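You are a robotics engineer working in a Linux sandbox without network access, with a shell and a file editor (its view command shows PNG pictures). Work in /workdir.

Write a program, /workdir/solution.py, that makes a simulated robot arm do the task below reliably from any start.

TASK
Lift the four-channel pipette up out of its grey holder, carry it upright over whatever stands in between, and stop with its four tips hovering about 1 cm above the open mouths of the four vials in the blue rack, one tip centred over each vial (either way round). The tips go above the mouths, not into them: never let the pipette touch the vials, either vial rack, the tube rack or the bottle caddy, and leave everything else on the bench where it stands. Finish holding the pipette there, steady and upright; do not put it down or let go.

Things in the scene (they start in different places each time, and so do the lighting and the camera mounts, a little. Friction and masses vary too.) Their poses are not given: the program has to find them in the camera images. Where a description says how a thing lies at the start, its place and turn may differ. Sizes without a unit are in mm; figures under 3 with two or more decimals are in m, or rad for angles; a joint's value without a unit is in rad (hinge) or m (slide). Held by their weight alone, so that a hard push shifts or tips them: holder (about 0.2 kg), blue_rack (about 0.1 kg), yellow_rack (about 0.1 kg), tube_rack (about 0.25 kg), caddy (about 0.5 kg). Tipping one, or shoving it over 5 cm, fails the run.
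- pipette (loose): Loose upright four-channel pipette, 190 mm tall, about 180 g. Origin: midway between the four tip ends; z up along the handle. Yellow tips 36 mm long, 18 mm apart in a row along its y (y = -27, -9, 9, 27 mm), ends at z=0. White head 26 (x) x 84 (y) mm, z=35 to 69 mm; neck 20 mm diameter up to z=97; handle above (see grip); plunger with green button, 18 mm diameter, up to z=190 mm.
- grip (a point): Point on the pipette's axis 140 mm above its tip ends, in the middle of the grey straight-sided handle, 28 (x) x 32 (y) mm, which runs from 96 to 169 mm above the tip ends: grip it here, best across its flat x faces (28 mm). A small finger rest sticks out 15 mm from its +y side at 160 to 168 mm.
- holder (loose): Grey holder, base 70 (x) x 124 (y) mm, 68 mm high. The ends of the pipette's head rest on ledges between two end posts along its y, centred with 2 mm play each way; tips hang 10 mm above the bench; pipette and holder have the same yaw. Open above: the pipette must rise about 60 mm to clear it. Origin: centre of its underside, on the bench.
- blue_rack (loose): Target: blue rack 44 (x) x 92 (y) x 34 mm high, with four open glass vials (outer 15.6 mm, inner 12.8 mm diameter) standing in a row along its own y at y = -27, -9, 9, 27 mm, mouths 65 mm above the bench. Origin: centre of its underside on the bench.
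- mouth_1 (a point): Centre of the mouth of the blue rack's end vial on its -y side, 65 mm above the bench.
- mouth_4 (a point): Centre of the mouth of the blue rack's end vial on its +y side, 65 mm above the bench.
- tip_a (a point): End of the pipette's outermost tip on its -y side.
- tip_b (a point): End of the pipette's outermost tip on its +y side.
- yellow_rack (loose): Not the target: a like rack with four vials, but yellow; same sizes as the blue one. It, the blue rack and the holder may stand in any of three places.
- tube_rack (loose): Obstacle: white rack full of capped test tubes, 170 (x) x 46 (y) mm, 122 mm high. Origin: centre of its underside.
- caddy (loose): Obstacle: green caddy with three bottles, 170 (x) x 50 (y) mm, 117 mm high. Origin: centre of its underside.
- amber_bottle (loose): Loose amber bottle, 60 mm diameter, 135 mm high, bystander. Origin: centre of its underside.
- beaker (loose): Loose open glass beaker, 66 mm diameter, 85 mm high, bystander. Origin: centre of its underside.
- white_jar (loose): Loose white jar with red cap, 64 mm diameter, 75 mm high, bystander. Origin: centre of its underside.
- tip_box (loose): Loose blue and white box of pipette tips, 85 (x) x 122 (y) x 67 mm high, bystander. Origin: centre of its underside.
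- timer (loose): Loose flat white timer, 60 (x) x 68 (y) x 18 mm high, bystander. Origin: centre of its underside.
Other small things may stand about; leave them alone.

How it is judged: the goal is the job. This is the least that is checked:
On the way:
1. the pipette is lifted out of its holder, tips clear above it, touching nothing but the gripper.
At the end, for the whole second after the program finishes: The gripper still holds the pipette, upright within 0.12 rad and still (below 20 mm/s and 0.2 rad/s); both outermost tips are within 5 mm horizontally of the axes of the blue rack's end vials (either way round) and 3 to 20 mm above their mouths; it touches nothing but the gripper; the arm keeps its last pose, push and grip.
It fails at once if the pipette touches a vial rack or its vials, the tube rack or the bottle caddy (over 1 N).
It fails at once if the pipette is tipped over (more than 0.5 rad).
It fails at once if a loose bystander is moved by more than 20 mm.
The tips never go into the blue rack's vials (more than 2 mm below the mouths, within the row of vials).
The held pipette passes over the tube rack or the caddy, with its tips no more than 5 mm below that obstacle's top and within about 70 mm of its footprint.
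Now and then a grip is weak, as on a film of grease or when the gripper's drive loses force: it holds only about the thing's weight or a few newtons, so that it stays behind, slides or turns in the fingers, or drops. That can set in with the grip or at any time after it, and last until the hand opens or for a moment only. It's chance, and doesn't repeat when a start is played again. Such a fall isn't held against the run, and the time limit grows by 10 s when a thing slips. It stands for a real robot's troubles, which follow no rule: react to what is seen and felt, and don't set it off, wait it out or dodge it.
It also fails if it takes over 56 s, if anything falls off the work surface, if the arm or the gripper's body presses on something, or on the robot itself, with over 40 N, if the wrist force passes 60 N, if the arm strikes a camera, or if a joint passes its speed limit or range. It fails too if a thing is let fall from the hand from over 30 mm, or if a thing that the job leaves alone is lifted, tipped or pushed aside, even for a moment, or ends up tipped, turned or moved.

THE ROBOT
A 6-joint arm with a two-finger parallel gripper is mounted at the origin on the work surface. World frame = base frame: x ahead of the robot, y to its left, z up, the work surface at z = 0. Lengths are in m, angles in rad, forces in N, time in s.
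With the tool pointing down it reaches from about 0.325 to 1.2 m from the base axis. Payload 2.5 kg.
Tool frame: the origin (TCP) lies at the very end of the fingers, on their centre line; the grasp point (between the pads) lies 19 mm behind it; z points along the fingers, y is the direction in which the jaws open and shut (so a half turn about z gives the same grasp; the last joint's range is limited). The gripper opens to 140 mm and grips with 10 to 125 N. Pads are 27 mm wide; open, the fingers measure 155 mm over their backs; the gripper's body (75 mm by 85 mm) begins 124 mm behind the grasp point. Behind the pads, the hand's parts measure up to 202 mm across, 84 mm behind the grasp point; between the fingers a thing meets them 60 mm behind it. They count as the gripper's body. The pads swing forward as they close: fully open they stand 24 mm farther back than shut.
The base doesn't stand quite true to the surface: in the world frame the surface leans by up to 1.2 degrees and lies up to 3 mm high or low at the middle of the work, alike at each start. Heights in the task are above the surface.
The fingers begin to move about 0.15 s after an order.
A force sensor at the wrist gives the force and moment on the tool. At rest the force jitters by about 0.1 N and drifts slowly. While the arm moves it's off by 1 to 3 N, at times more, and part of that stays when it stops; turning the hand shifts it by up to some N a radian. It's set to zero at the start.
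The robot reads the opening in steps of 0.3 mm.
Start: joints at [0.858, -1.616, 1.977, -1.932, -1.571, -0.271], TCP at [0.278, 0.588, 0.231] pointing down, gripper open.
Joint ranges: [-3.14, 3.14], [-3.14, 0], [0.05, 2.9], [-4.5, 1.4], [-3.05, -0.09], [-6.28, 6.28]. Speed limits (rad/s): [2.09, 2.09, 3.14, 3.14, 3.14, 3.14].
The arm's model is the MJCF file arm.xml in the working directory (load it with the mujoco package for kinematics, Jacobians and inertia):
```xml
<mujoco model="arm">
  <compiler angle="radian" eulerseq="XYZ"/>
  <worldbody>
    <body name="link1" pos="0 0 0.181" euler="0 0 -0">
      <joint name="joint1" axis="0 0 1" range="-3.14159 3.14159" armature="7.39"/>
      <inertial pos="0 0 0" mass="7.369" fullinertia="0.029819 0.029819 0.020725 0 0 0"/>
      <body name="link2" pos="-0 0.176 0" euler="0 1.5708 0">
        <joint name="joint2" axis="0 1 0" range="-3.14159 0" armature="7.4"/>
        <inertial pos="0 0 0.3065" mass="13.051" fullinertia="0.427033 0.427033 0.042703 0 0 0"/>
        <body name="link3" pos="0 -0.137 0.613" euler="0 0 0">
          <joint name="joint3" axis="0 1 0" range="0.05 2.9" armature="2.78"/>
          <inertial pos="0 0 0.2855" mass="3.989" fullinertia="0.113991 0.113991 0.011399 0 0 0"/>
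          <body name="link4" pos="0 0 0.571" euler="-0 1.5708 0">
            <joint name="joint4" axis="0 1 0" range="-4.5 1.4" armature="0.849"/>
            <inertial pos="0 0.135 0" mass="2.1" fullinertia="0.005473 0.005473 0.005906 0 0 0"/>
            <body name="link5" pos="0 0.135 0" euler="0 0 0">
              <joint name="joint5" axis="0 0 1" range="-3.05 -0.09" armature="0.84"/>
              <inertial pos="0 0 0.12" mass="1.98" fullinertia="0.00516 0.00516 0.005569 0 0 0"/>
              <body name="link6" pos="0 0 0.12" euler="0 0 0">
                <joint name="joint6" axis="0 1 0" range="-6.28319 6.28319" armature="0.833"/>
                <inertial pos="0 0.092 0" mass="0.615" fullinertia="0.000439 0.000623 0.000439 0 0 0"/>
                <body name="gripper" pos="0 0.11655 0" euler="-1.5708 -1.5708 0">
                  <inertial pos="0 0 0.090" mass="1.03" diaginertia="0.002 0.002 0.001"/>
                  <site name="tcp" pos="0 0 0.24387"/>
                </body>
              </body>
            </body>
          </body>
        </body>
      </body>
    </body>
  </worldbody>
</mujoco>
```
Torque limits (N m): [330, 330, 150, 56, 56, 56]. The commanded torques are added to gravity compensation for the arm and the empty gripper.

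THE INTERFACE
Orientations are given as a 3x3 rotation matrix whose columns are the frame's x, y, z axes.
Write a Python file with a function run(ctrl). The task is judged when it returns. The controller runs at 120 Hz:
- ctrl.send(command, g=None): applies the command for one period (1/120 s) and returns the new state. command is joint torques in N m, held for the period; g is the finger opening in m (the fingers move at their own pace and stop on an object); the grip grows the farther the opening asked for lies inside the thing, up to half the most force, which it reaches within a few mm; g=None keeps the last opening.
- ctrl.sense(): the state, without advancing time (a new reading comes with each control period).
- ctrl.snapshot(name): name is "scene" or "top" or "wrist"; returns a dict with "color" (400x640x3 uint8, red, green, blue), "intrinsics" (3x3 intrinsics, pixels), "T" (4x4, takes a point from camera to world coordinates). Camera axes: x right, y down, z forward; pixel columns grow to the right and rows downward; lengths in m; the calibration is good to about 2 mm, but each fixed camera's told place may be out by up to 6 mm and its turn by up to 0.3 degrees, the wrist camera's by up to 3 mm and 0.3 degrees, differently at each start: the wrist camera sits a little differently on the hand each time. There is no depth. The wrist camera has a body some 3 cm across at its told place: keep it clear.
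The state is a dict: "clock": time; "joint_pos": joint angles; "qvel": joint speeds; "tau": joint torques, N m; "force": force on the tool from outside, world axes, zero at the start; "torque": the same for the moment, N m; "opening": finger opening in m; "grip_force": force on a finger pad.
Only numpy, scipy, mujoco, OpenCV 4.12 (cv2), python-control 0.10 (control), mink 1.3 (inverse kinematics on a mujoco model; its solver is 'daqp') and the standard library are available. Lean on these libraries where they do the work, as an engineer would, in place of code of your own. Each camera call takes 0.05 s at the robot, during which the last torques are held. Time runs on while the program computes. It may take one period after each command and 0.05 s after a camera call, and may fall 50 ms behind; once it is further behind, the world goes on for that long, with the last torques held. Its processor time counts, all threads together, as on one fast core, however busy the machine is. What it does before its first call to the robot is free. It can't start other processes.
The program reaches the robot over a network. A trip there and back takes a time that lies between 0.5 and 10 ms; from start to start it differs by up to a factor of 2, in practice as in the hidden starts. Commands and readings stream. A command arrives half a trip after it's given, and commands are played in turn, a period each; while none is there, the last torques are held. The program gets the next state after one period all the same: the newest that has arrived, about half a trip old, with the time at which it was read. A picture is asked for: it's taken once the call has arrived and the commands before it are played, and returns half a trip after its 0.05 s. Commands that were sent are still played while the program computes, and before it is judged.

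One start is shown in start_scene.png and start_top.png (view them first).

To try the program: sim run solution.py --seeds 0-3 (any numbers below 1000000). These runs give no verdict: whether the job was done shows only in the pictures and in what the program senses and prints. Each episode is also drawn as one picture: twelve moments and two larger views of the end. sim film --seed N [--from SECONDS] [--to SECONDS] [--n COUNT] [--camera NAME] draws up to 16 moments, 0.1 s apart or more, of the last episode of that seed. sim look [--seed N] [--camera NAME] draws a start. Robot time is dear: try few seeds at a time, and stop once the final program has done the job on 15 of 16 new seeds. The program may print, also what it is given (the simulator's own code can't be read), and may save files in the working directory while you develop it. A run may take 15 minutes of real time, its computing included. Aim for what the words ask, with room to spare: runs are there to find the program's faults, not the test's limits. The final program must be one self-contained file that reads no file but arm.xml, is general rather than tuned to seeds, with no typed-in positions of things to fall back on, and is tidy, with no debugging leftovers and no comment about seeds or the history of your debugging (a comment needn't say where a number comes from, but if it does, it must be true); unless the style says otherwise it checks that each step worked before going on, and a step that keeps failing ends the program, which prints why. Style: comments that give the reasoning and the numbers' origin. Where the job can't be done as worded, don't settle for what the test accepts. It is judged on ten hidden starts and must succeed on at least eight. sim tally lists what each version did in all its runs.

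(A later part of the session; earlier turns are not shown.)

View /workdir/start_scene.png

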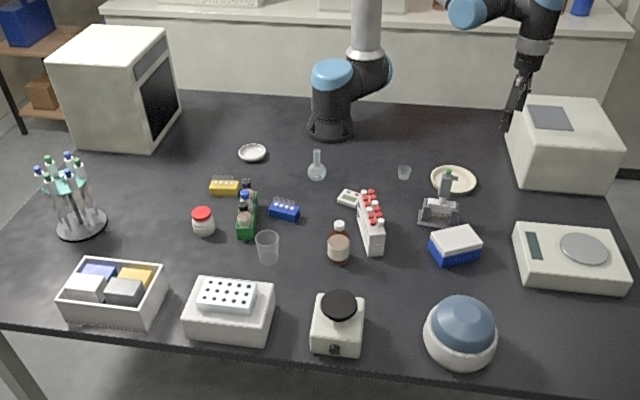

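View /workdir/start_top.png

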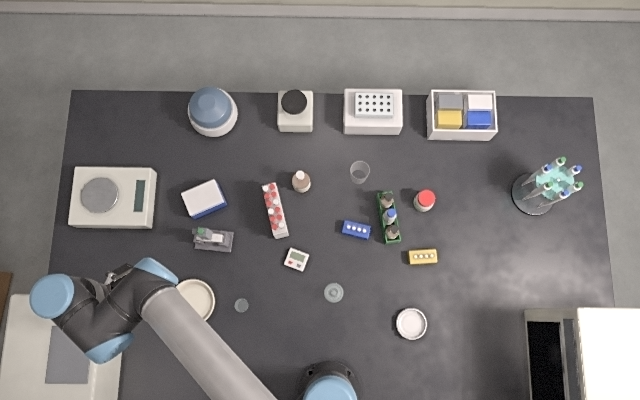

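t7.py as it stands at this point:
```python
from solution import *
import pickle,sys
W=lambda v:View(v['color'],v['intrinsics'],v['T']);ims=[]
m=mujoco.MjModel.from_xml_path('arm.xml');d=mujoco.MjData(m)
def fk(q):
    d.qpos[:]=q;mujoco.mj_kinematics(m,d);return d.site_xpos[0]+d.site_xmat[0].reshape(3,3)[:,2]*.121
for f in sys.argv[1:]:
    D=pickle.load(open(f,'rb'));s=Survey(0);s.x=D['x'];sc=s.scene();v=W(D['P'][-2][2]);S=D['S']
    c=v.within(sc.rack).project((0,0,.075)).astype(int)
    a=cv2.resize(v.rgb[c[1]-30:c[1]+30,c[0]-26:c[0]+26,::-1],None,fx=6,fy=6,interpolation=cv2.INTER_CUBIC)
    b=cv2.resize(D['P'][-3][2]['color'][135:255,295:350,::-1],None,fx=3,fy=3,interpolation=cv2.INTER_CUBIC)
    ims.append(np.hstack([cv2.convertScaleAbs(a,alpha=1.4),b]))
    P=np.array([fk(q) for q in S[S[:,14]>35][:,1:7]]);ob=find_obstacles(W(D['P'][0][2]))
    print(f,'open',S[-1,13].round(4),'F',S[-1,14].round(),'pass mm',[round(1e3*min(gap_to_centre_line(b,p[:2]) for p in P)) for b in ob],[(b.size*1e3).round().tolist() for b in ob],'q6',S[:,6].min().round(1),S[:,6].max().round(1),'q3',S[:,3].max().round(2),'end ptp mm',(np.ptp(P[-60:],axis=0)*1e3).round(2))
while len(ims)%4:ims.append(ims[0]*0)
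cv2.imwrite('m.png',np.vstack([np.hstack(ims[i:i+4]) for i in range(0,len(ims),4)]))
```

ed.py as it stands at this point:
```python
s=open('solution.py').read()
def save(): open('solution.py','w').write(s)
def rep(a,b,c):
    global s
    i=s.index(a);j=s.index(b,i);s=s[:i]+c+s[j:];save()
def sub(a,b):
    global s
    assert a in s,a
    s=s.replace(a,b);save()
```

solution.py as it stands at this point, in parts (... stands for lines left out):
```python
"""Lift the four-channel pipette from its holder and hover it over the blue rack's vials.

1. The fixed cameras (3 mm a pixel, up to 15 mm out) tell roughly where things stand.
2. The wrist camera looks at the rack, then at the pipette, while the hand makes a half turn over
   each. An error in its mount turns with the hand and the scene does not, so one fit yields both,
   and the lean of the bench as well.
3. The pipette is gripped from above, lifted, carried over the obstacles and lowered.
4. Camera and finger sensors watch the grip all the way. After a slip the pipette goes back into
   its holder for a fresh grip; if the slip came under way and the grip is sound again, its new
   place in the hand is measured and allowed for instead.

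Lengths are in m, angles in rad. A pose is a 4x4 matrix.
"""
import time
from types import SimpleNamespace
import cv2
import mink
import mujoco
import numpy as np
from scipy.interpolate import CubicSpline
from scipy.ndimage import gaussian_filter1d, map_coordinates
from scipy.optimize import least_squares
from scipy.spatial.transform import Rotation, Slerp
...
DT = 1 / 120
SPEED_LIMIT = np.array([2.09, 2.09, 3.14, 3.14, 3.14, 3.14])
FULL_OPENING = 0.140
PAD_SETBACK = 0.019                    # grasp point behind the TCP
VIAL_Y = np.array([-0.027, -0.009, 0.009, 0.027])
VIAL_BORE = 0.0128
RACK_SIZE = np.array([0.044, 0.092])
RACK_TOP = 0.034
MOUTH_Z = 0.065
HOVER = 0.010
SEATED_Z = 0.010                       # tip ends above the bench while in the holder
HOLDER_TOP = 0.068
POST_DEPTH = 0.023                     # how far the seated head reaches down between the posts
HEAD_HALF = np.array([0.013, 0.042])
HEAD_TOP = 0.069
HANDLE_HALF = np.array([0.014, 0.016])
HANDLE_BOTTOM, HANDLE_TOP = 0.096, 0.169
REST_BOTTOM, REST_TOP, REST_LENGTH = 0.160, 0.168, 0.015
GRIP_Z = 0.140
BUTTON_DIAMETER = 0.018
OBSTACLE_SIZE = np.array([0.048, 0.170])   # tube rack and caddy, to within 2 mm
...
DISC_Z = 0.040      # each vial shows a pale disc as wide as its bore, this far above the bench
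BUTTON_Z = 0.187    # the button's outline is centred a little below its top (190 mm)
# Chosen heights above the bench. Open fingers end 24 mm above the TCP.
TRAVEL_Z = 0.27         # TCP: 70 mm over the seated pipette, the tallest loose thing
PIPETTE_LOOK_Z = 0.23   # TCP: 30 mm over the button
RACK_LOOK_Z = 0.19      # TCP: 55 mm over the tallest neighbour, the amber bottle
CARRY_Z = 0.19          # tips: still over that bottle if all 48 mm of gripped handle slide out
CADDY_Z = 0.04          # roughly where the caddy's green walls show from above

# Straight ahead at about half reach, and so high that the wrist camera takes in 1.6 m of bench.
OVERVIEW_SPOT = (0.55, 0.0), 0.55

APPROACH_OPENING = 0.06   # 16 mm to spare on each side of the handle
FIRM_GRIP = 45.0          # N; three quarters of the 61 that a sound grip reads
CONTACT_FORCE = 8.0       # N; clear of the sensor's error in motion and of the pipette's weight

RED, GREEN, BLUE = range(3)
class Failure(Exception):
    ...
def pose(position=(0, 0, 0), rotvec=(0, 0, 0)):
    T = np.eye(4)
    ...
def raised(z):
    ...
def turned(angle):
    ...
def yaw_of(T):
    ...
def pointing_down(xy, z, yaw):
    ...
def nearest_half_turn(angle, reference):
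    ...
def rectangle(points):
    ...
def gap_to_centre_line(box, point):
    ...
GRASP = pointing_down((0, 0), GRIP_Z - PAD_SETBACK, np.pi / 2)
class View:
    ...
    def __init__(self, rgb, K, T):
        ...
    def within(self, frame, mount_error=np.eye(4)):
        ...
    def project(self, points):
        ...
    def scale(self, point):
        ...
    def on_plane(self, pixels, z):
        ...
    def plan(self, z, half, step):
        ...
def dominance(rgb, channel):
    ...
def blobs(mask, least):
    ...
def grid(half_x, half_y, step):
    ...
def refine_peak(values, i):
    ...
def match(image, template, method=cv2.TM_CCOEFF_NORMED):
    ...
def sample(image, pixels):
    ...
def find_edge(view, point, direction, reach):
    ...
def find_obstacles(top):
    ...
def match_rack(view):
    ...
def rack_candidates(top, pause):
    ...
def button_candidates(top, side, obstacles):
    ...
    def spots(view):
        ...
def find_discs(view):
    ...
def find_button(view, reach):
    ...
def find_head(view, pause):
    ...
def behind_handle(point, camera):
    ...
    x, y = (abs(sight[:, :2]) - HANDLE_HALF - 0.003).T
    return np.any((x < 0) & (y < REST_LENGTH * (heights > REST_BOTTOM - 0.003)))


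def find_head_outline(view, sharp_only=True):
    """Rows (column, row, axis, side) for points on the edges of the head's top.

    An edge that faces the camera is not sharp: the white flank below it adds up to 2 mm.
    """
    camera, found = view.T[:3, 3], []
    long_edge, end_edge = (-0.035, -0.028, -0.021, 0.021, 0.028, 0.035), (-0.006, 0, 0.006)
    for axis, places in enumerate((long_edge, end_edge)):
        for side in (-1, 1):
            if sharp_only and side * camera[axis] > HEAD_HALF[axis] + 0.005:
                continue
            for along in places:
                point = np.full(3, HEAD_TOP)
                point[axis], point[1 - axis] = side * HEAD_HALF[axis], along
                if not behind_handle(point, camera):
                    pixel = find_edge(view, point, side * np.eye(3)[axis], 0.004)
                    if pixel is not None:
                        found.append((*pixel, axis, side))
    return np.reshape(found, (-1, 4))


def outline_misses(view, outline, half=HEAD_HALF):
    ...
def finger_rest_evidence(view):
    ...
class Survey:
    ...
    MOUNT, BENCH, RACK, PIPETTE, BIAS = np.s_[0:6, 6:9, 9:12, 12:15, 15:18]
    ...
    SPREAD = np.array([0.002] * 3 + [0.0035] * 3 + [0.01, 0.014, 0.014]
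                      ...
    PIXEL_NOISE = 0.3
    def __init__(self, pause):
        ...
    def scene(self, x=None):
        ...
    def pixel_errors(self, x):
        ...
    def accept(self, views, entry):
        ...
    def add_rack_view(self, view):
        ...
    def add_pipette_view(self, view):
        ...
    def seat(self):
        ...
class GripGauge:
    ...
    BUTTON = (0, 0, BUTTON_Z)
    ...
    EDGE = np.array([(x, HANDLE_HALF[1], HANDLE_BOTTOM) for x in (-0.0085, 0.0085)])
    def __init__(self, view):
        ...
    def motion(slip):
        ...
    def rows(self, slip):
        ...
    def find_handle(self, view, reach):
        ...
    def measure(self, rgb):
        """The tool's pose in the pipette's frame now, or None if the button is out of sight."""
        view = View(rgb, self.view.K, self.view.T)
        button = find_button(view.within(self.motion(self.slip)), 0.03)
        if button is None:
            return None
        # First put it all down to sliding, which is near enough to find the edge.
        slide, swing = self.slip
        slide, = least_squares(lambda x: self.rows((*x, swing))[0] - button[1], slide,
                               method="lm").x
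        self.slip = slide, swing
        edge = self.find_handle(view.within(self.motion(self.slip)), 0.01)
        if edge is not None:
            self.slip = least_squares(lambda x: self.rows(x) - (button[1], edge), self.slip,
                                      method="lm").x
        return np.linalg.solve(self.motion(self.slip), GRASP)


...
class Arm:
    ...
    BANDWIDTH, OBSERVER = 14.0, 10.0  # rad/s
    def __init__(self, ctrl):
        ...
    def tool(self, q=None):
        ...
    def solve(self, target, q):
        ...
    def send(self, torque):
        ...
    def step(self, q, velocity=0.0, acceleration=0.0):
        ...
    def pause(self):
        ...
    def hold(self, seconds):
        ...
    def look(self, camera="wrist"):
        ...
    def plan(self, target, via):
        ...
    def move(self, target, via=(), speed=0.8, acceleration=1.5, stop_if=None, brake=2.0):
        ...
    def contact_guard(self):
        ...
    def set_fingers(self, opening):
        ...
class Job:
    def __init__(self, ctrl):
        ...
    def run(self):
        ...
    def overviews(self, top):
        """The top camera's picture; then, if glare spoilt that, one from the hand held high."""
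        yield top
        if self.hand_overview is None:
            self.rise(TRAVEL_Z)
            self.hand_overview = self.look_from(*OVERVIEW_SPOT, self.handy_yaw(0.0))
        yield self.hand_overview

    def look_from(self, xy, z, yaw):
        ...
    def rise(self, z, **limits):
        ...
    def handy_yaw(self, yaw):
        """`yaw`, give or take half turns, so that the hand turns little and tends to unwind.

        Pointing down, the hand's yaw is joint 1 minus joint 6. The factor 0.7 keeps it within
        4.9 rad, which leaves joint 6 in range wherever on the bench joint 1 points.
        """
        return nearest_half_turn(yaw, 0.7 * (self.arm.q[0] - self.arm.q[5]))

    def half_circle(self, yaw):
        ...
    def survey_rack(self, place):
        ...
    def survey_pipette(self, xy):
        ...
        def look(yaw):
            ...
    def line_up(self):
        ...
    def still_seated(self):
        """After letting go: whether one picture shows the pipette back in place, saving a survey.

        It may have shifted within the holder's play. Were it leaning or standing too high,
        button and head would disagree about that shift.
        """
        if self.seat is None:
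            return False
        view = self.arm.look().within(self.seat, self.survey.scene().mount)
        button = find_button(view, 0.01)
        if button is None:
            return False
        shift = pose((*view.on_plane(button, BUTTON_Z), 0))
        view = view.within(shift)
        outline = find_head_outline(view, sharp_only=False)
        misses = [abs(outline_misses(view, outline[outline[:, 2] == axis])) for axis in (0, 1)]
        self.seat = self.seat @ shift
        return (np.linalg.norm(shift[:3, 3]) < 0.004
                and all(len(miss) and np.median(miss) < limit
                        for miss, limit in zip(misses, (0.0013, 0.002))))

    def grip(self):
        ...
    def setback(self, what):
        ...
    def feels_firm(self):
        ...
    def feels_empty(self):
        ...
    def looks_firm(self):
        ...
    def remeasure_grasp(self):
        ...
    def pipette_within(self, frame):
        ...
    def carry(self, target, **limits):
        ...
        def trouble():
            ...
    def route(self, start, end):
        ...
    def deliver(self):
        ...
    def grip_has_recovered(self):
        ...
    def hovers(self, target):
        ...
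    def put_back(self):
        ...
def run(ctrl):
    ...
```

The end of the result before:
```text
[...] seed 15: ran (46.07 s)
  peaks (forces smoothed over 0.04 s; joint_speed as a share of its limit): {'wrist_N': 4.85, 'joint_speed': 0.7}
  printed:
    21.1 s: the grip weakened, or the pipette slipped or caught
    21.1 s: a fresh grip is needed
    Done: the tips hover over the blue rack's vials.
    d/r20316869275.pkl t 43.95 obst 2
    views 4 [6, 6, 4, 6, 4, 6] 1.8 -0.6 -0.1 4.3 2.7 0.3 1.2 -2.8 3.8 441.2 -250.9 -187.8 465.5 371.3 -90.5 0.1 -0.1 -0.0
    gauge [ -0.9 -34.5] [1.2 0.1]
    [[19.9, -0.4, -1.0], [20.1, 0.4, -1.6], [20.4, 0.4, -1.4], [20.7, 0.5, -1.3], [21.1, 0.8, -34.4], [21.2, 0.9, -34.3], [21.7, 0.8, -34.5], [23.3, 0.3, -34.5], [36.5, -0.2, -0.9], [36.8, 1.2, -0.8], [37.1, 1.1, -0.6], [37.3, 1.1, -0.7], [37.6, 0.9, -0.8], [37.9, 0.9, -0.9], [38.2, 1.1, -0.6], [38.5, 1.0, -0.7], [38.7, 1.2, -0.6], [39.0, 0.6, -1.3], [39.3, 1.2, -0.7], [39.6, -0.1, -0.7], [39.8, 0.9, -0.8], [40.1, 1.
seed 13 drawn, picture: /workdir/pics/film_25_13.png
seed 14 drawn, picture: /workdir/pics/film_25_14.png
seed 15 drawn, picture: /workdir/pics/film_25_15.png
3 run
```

```bash
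cd /workdir; python t10.py d/r202* d/r203*; python t7.py d/r202* d/r203*; cat > t11.py <<'E'
from solution import *
import pickle,sys
np.set_printoptions(precision=1,suppress=True,linewidth=200)
W=lambda v:View(v['color'],v['intrinsics'],v['T'])
for f in sys.argv[1:]:
    D=pickle.load(open(f,'rb'));s=Survey(0);s.x=D['x'];sc=s.scene()
    for p in D['P']:
        if abs(p[1]['opening']-.06)<.003:
            v=max((W(p[2]).within(T,sc.mount) for T in(sc.pipette,sc.pipette@turned(np.pi))),key=lambda v:v.T[1,3]);b=find_button(v,.01);sh=pose((*v.on_plane(b,BUTTON_Z),0));v=v.within(sh)
            print(f,p[1]['clock'],sh[:2,3]*1e3,outline_misses(v,find_head_outline(v,False))*1e3)
E
python t11.py d/r202* d/r203* d/r199*
```

```text
292253 1 True [4, 6, 4, 6] [2.3 4.3] [15.8 28.6 26.   0. ] [-0.1 -0.2 -0.4  0.   0.  -0.   0.5  0.5  0.5]
298913 1 True [5, 6, 4, 6, 4, 6] [-0.6  5.9] [-27.1 -13.2 -13.    0.2   0.1   0. ] [-0.2 -0.2 -0.2 -0.1 -0.1 -0.4  0.7  0.8  0.8]
316869 1 True [4, 6, 4, 6] [-3.3  4.7] [-12.6  11.2   4.    0. ] [ 0.1  0.1  0.1  0.1  0.1 -0.1  0.9  0.9  1. ]
d/r20292253746.pkl open 0.0266 F 61.0 pass mm [120, 0] [[36.0, 140.0], [60.0, 184.0]] q6 -3.2 1.9 q3 2.19 end ptp mm [0.15 0.15 0.16]
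d/r20298913625.pkl open 0.0266 F 61.0 pass mm [144, 0] [[41.0, 144.0], [64.0, 186.0]] q6 -2.4 2.7 q3 2.15 end ptp mm [0.1  0.15 0.17]
d/r20316869275.pkl open 0.0266 F 61.0 pass mm [0] [[39.0, 144.0]] q6 -3.8 2.1 q3 2.25 end ptp mm [0.11 0.21 0.17]
d/r20292253746.pkl 15.7083 [0.  0.1] [-0.1 -0.2 -0.3 -0.  -0.  -0.1  0.4  0.4  0.4]
d/r20292253746.pkl 21.3167 [0.1 0.3] [ 0.1 -0.   0.2 -0.2 -0.3 -0.3  0.1  0.3  0.6]
d/r20292253746.pkl 22.1167 [0.6 0.3] [ 0.4  0.6  0.5 -0.7 -0.8 -0.9  0.4  0.5  0.7]
d/r20298913625.pkl 20.6333 [0.1 0.5] [-0.1 -0.1 -0.  -0.2 -0.2 -0.5  0.2  0.3  0.3]
d/r20298913625.pkl 26.3 [0.9 0. ] [ 0.5  0.6  0.7 -0.7 -0.6 -1.2  0.3  0.4  0.4]
d/r20298913625.pkl 27.1083 [0.7 0.3] [ 0.4  0.4  0.5 -0.6 -0.6 -1.1  0.2  0.3  0.3]
d/r20316869275.pkl 18.2583 [-0.5  0.7] [-0.2 -0.2 -0.3  0.5  0.5  0.3  0.7  0.7  0.7]
d/r20316869275.pkl 23.875 [0.5 0.2] [ 0.3  0.3  0.3 -0.4 -0.2 -0.4  3.1  3.2  3.1]
d/r20316869275.pkl 34.9 [-0.1  0.3] [-0.1 -0.2 -0.2  0.4  0.3  0.   0.5  0.5  0.6]
d/r19916482133.pkl 16.3583 [ 0.4 -1.1] [-0.9 -1.  -1.2  0.8  0.8  0.9  0.6  2.1  0.5]
d/r19916482133.pkl 21.9833 [0.1 0.4] [ 0.1  0.2  0.2  0.2  0.1 -0.1  1.5  1.4  1.4]
d/r19916482133.pkl 31.6333 [0.3 0.5] [ 0.   0.1 -0.  -0.1 -0.2 -0.4  0.9  1.   1.1]
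```

```bash
cd /workdir; python - <<'E'
from ed import *
sub("adds up to 2 mm","adds up to 3 mm");sub("(0.0013, 0.002)","(0.0015, 0.0035)")
from solution import *
import pickle,glob
W=lambda v:View(v['color'],v['intrinsics'],v['T'])
v=W(pickle.load(open('d/r20316869275.pkl','rb'))['P'][0][2]);g=dominance(v.rgb,1)
cv2.imwrite('m.png',cv2.resize(np.hstack([v.rgb[130:300,300:480,::-1],np.repeat(((g>.05)*100+(g>.08)*155).astype('u1')[130:300,300:480,None],3,2)]),None,fx=4,fy=4))
for f in sorted(glob.glob('d/r*')):
    v=W(pickle.load(open(f,'rb'))['P'][0][2]);o=[]
    for l in(.08,.06):
        m=dominance(v.rgb,1)>l;o.append([(rectangle(v.on_plane(p[m[p[:,1],p[:,0]]],.04)).size*1e3).round().tolist() for p in blobs(cv2.dilate(m.astype('u1'),np.ones((7,7))),300)])
    print(f[3:11],*o)
E
```

View /workdir/m.png

```text
19156346 [[66.0, 187.0]] [[69.0, 190.0]]
19156382 [[67.0, 186.0]] [[69.0, 189.0]]
19161447 [[64.0, 183.0]] [[66.0, 187.0]]
19187425 [[61.0, 189.0]] [[64.0, 193.0]]
19268248 [[61.0, 187.0]] [[63.0, 188.0]]
19271523 [[62.0, 184.0]] [[64.0, 185.0]]
19273383 [[61.0, 187.0]] [[65.0, 187.0]]
19275702 [[66.0, 185.0]] [[68.0, 188.0]]
19298465 [[62.0, 185.0]] [[64.0, 187.0]]
19319823 [[67.0, 187.0]] [[69.0, 190.0]]
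19621708 [[62.0, 185.0]] [[64.0, 187.0]]
19661659 [[67.0, 186.0]] [[69.0, 189.0]]
19874748 [[61.0, 189.0]] [[64.0, 193.0]]
19916482 [[67.0, 186.0]] [[68.0, 188.0]]
20045145 [[60.0, 184.0]] [[63.0, 186.0]]
20292253 [[60.0, 184.0]] [[63.0, 186.0]]
20298913 [[64.0, 186.0]] [[65.0, 189.0]]
20316869 [] [[27.0, 55.0]]
79794919 [[68.0, 183.0]] [[71.0, 185.0]]
85771583 [[66.0, 186.0]] [[68.0, 188.0]]
```

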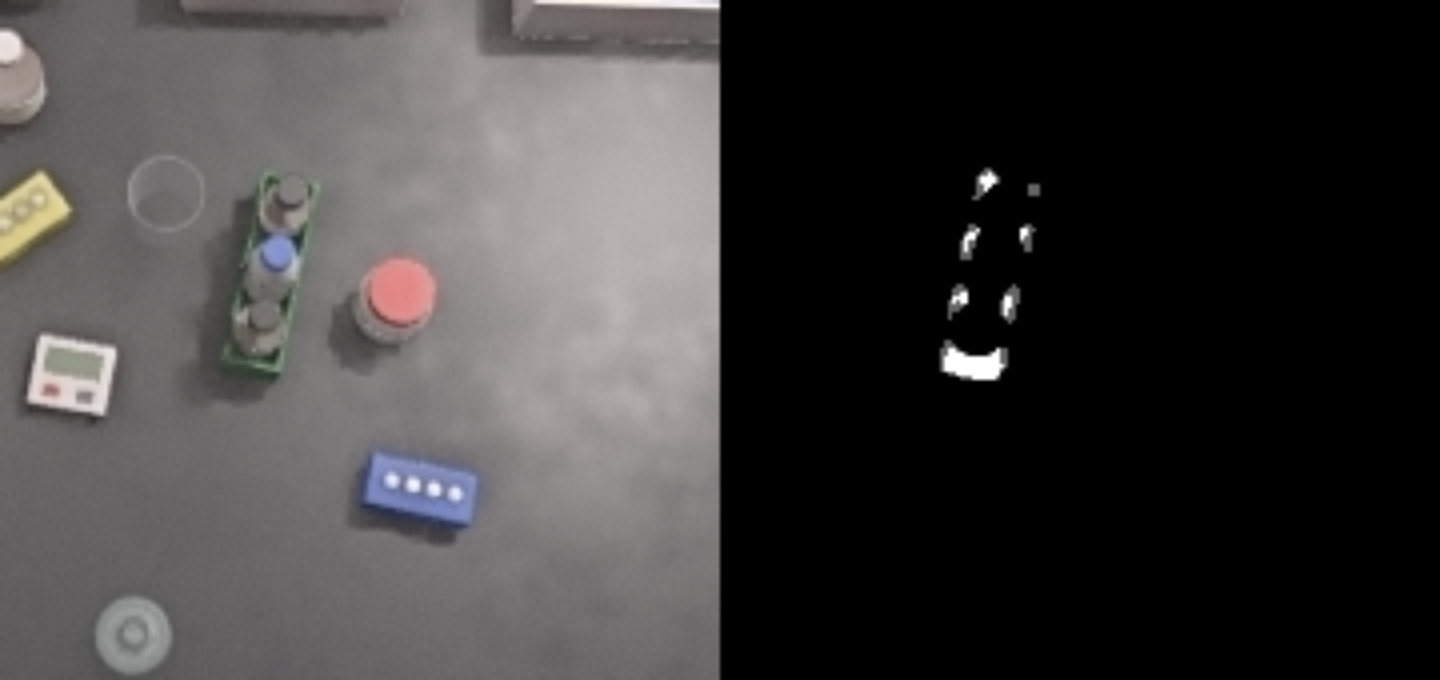

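```bash
cd /workdir; python - <<'E'
from ed import *
rep("4. Camera and finger","\nLengths are in m",'''4. Camera and finger sensors watch the grip all the way. If the grip is sound again after a slip,
   the pipette's new place in the hand is measured and allowed for. If not, or if the pipette has
   hardly left its holder, it is put back for a fresh grip.
''')
sub("4.9 rad, which leaves joint 6 in range wherever on the bench joint 1 points.","about 5 rad, which leaves joint 6 in range while joint 1 points into the work area.")
sub("takes in 1.6 m of bench","takes in 1.7 m of bench")
sub("if glare spoilt that","if the light spoilt that")
E
awk 'length>100{print FILENAME": "FNR}' solution.py; for n in $(grep -oE '^[A-Z_]{3,}|def [a-z_]+' solution.py | sed 's/def //' | sort -u); do [ $(grep -cw $n solution.py) -lt 2 ] && echo unused $n; done; sim run solution.py --seeds 100-107 | grep -v drawn
```

```text
seed 100: ran (28.72 s)
  peaks (forces smoothed over 0.04 s; joint_speed as a share of its limit): {'wrist_N': 2.76, 'joint_speed': 0.7}
  printed:
    Done: the tips hover over the blue rack's vials.
seed 101: ran (27.82 s)
  peaks (forces smoothed over 0.04 s; joint_speed as a share of its limit): {'wrist_N': 2.77, 'joint_speed': 0.7}
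  printed:
    17.8 s: the fingers have no firm hold of the handle
    Done: the tips hover over the blue rack's vials.
seed 102: ran (29.18 s)
  peaks (forces smoothed over 0.04 s; joint_speed as a share of its limit): {'wrist_N': 2.76, 'joint_speed': 0.7}
  printed:
    Done: the tips hover over the blue rack's vials.
seed 103: ran (29.36 s)
  peaks (forces smoothed over 0.04 s; joint_speed as a share of its limit): {'wrist_N': 3.11, 'joint_speed': 0.7}
  printed:
    Done: the tips hover over the blue rack's vials.
seed 104: ran (27.66 s)
  peaks (forces smoothed over 0.04 s; joint_speed as a share of its limit): {'wrist_N': 2.53, 'joint_speed': 0.7}
  printed:
    Done: the tips hover over the blue rack's vials.
seed 105: ran (28.26 s)
  peaks (forces smoothed over 0.04 s; joint_speed as a share of its limit): {'wrist_N': 2.75, 'joint_speed': 0.7}
  printed:
    Done: the tips hover over the blue rack's vials.
seed 106: ran (26.57 s)
  peaks (forces smoothed over 0.04 s; joint_speed as a share of its limit): {'wrist_N': 2.75, 'joint_speed': 0.7}
  printed:
    Done: the tips hover over the blue rack's vials.
seed 107: ran (33.97 s)
  peaks (forces smoothed over 0.04 s; joint_speed as a share of its limit): {'wrist_N': 2.76, 'joint_speed': 0.7}
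  printed:
    21.1 s: the fingers have no firm hold of the handle
    23.8 s: the fingers have no firm hold of the handle
    Done: the tips hover over the blue rack's vials.
8 run
```

```bash
cd /workdir; sim run solution.py --seeds 108-115 | grep -v drawn; python -c "
import cv2,glob,numpy as np
I=[cv2.imread(glob.glob(f'pics/film_*_{s}.png')[0]) for s in range(100,116)]
w=[cv2.resize(i[835:1015,265:345],None,fx=3,fy=3,interpolation=cv2.INTER_CUBIC) for i in I]
cv2.imwrite('m.png',np.vstack([np.hstack(w[:8]),np.hstack(w[8:])]))"
```

View /workdir/m.png

```text
seed 108: ran (28.61 s)
  peaks (forces smoothed over 0.04 s; joint_speed as a share of its limit): {'wrist_N': 2.76, 'joint_speed': 0.7}
  printed:
    Done: the tips hover over the blue rack's vials.
seed 109: ran (30.16 s)
  peaks (forces smoothed over 0.04 s; joint_speed as a share of its limit): {'wrist_N': 2.95, 'joint_speed': 0.7}
  printed:
    Done: the tips hover over the blue rack's vials.
seed 110: ran (29.62 s)
  peaks (forces smoothed over 0.04 s; joint_speed as a share of its limit): {'wrist_N': 3.44, 'joint_speed': 0.7}
  printed:
    Done: the tips hover over the blue rack's vials.
seed 111: ran (36.89 s)
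  peaks (forces smoothed over 0.04 s; joint_speed as a share of its limit): {'wrist_N': 4.1, 'joint_speed': 0.7}
  printed:
    21.8 s: the grip weakened, or the pipette slipped or caught
    21.9 s: a fresh grip is needed
    25.6 s: the fingers have no firm hold of the handle
    29.1 s: the grip weakened, or the pipette slipped or caught
    29.2 s: a fresh grip is needed
    33.7 s: the grip weakened, or the pipette slipped or caught
    33.7 s: a fresh grip is needed
    Stopped: four grips in a row did not hold.
seed 112: ran (28.23 s)
  peaks (forces smoothed over 0.04 s; joint_speed as a share of its limit): {'wrist_N': 2.77, 'joint_speed': 0.7}
  printed:
    Done: the tips hover over the blue rack's vials.
seed 113: ran (28.77 s)
  peaks (forces smoothed over 0.04 s; joint_speed as a share of its limit): {'wrist_N': 2.75, 'joint_speed': 0.7}
  printed:
    18.0 s: the fingers have no firm hold of the handle
    Done: the tips hover over the blue rack's vials.
seed 114: ran (32.72 s)
  peaks (forces smoothed over 0.04 s; joint_speed as a share of its limit): {'wrist_N': 3.27, 'joint_speed': 0.7}
  printed:
    21.5 s: the grip weakened, or the pipette slipped or caught
    21.9 s: a fresh grip is needed
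    Done: the tips hover over the blue rack's vials.
seed 115: ran (26.28 s)
  peaks (forces smoothed over 0.04 s; joint_speed as a share of its limit): {'wrist_N': 2.76, 'joint_speed': 0.7}
  printed:
    Done: the tips hover over the blue rack's vials.
8 run
```

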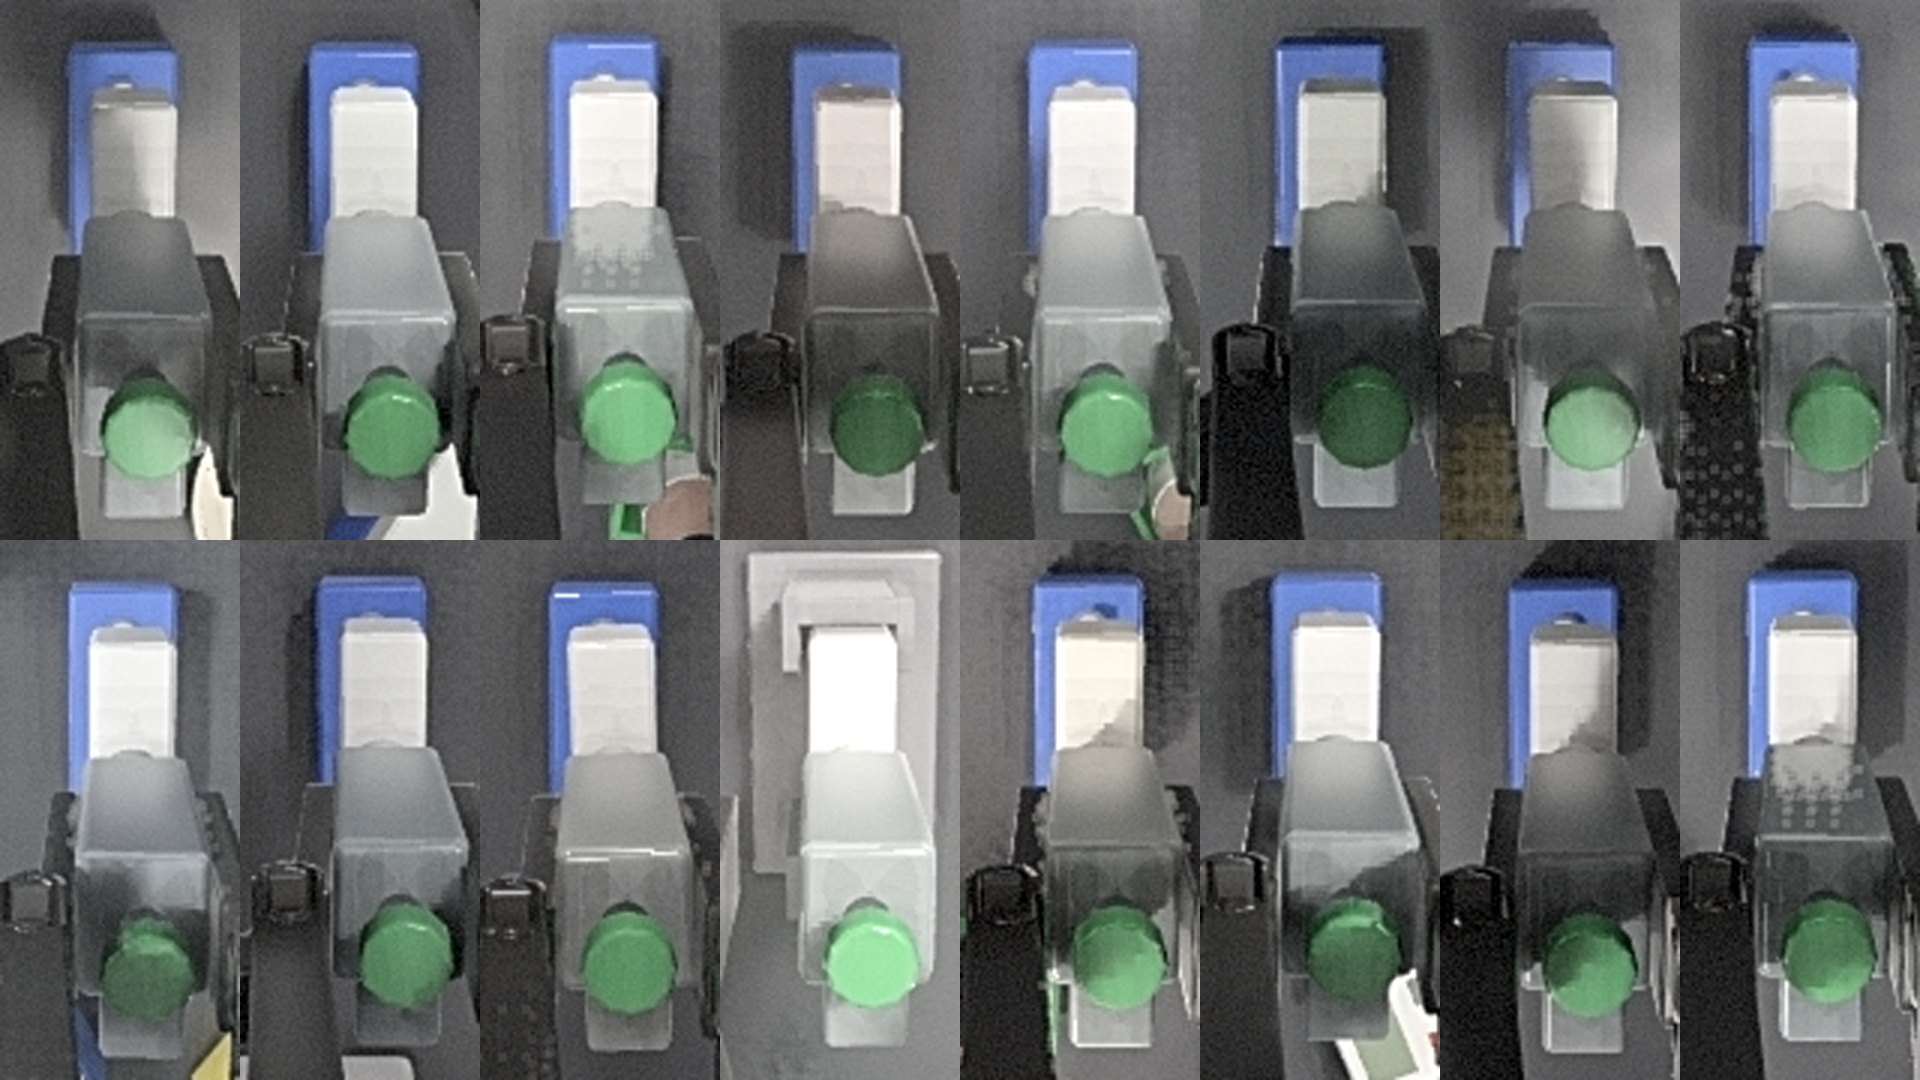

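```bash
cd /workdir; a=$(sim film --seed 111 --from 21.0 --to 22.1 --n 8 --camera wrist | grep -o '/workdir.*png'); cp $a a.png; b=$(sim film --seed 111 --from 28.3 --to 29.4 --n 8 --camera wrist| grep -o '/workdir.*png'); cp $b b.png; for t in 21.7 29.0 33.6; do cp $(sim film --seed 111 --from $t --to $t --n 1 --camera wrist| grep -o '/workdir.*png') f$t.png; done; python -c "
import cv2,glob,numpy as np
print([cv2.imread(f).shape for f in glob.glob('f*.png')]);cv2.imwrite('m.png',np.vstack([cv2.imread('a.png'),cv2.imread('b.png')]))"; sim tally
```

View /workdir/m.png

```text
[(450, 1200, 3), (450, 1200, 3), (450, 1200, 3)]
versions 1-2: 3 runs
version 3, dev.py: 2 runs, on seeds 0-1; peak wrist force 65 N, highest fall 0 mm, largest shift of a thing to be left alone 0 mm
version 4, dev.py: 1 runs, on seeds 0; peak wrist force 5 N, highest fall 0 mm, largest shift of a thing to be left alone 0 mm
version 5, dev.py: 1 runs, on seeds 1; peak wrist force 4 N, highest fall 0 mm, largest shift of a thing to be left alone 0 mm
version 6, dev.py: 4 runs, on seeds 2-5; peak wrist force 4 N, highest fall 0 mm, largest shift of a thing to be left alone 0 mm
version 7, dev.py: 6 runs, on seeds 6-11; peak wrist force 3 N, highest fall 0 mm, largest shift of a thing to be left alone 0 mm
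version 8, dev.py: 1 runs, on seeds 10; peak wrist force 4 N, highest fall 5 mm, largest shift of a thing to be left alone 0 mm
version 9, dev.py: 1 runs, on seeds 5; peak wrist force 5 N, highest fall 5 mm, largest shift of a thing to be left alone 0 mm
version 10, dev.py: 1 runs, on seeds 4; peak wrist force 3 N, highest fall 1 mm, largest shift of a thing to be left alone 0 mm
version 11, dev.py: 1 runs, on seeds 12; peak wrist force 11 N, highest fall 2 mm, largest shift of a thing to be left alone 0 mm
version 12, dev.py: 1 runs, on seeds 13; peak wrist force 18 N, highest fall 0 mm, largest shift of a thing to be left alone 0 mm
version 13, dev.py: 3 runs, on seeds 13-15; peak wrist force 6 N, highest fall 11 mm, largest shift of a thing to be left alone 0 mm
version 14, solution.py as it stands: 16 runs, on seeds 100-115; peak wrist force 4 N, highest fall 0 mm, largest shift of a thing to be left alone 0 mm
```

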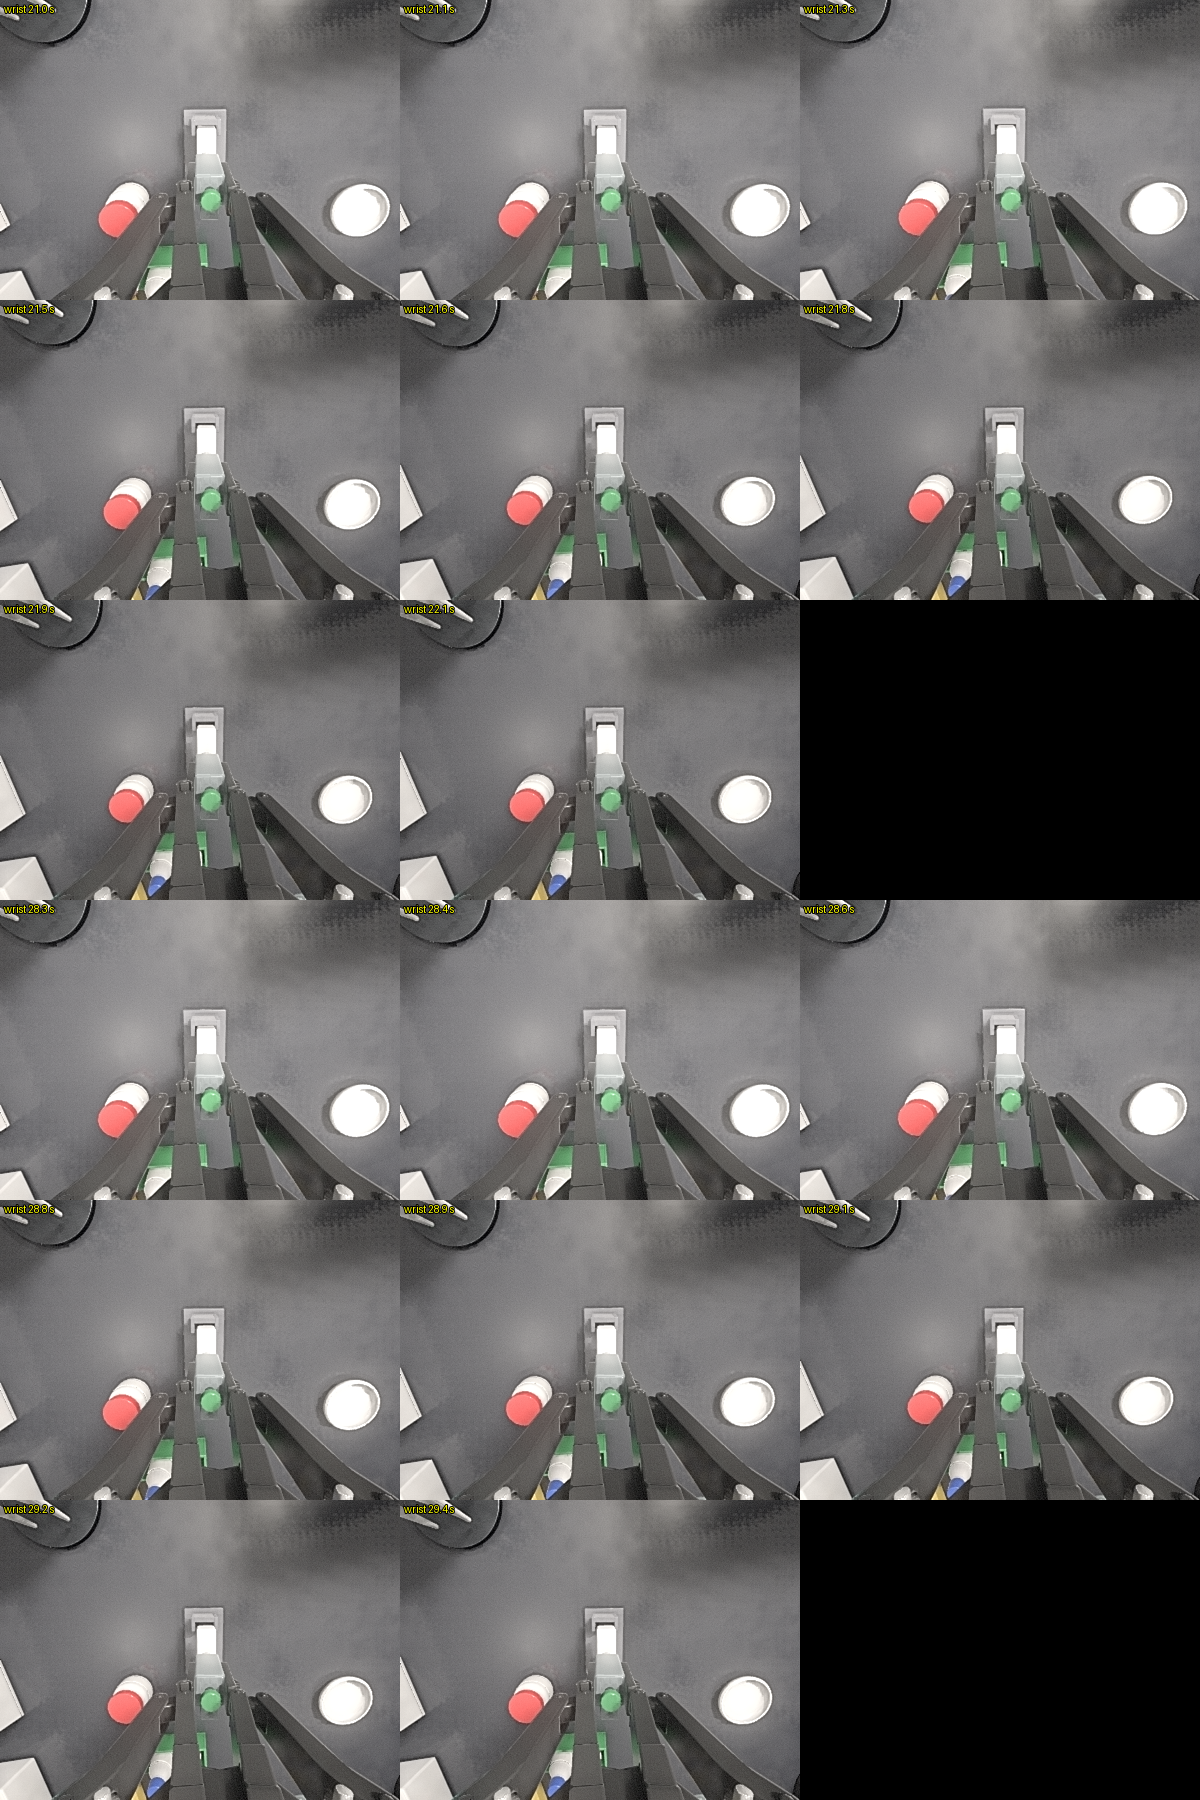

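```bash
cd /workdir; cp solution.py tested.py; python - <<'E'
from ed import *
sub('''        button = find_button(view.within(self.motion(self.slip)), 0.03)
        if button is None:
            return None
''','''        # Search near its last place first: a wide search may take in the green caddy.
        for reach in (0.008, 0.03):
            button = find_button(view.within(self.motion(self.slip)), reach)
            if button is not None:
                break
        else:
            return None
''')
E
cat > t12.py <<'E'
import solution as N, tested as O, pickle,glob,cv2,numpy as np
def gauges(D):
    s=N.Survey(0);s.x=D['x'];sc=s.scene();G=None
    for n,st,v in D['P']:
        if n!='wrist':continue
        if abs(st['opening']-.06)<.003:
            w=max((N.View(v['color'],v['intrinsics'],v['T']).within(T,sc.mount) for T in(sc.pipette,sc.pipette@N.turned(np.pi))),key=lambda v:v.T[1,3])
            if abs(w.T[2,3]-.346)<.004:G=O.GripGauge(w),N.GripGauge(w)
        elif G and st['opening']<.04: yield G,v['color']
d=[]
for f in glob.glob('d/r19*')+glob.glob('d/r20*'):
    for G,rgb in gauges(pickle.load(open(f,'rb'))):
        a,b=[g.measure(rgb) for g in G];d.append(np.abs(np.linalg.inv(a)-np.linalg.inv(b))[:3,3].max()*1e3)
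print(len(d),'recorded frames, largest difference mm',max(d))
for f in('a.png','b.png'):
    im=cv2.imread(f)[...,::-1];out=[]
    for k in range(8):
        t=cv2.resize(im[k//3*300:k//3*300+300,k%3*400:k%3*400+400],(533,400),interpolation=cv2.INTER_CUBIC)
        rgb=cv2.warpAffine(t,np.float32([[1,0,46],[0,1,-2]]),(640,400))
        for g in G:g.slip=np.zeros(2)
        out.append(['lost' if g.measure(rgb) is None else 'seen' for g in G])
    print(f,'old',[o[0] for o in out],'new',[o[1] for o in out])
E
python t12.py; diff tested.py solution.py
```

```text
505 recorded frames, largest difference mm 0.004794796781032451
a.png old ['seen', 'seen', 'seen', 'lost', 'lost', 'lost', 'lost', 'lost'] new ['seen', 'seen', 'seen', 'seen', 'seen', 'seen', 'seen', 'seen']
b.png old ['seen', 'seen', 'seen', 'lost', 'lost', 'lost', 'lost', 'lost'] new ['seen', 'seen', 'seen', 'seen', 'seen', 'seen', 'seen', 'seen']
524,525c524,529
<         button = find_button(view.within(self.motion(self.slip)), 0.03)
<         if button is None:
---
>         # Search near its last place first: a wide search may take in the green caddy.
>         for reach in (0.008, 0.03):
>             button = find_button(view.within(self.motion(self.slip)), reach)
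>             if button is not None:
>                 break
>         else:
```

```bash
cd /workdir; mkdir -p dev; for f in *.py; do [ $f != solution.py ] && mv $f dev/; done; mv d a.png b.png f*.png m*.png dev/; python -c "import solution"; grep -niE "seed|print\(|open\(" solution.py; ls
```

```text
850:        print(f"{self.arm.state['clock']:.1f} s: {what}")
980:        print("Done: the tips hover over the blue rack's vials.")
982:        print(f"Stopped: {failure}.")
arm.xml
dev
pics
solution.py
start_scene.png
start_top.png
```

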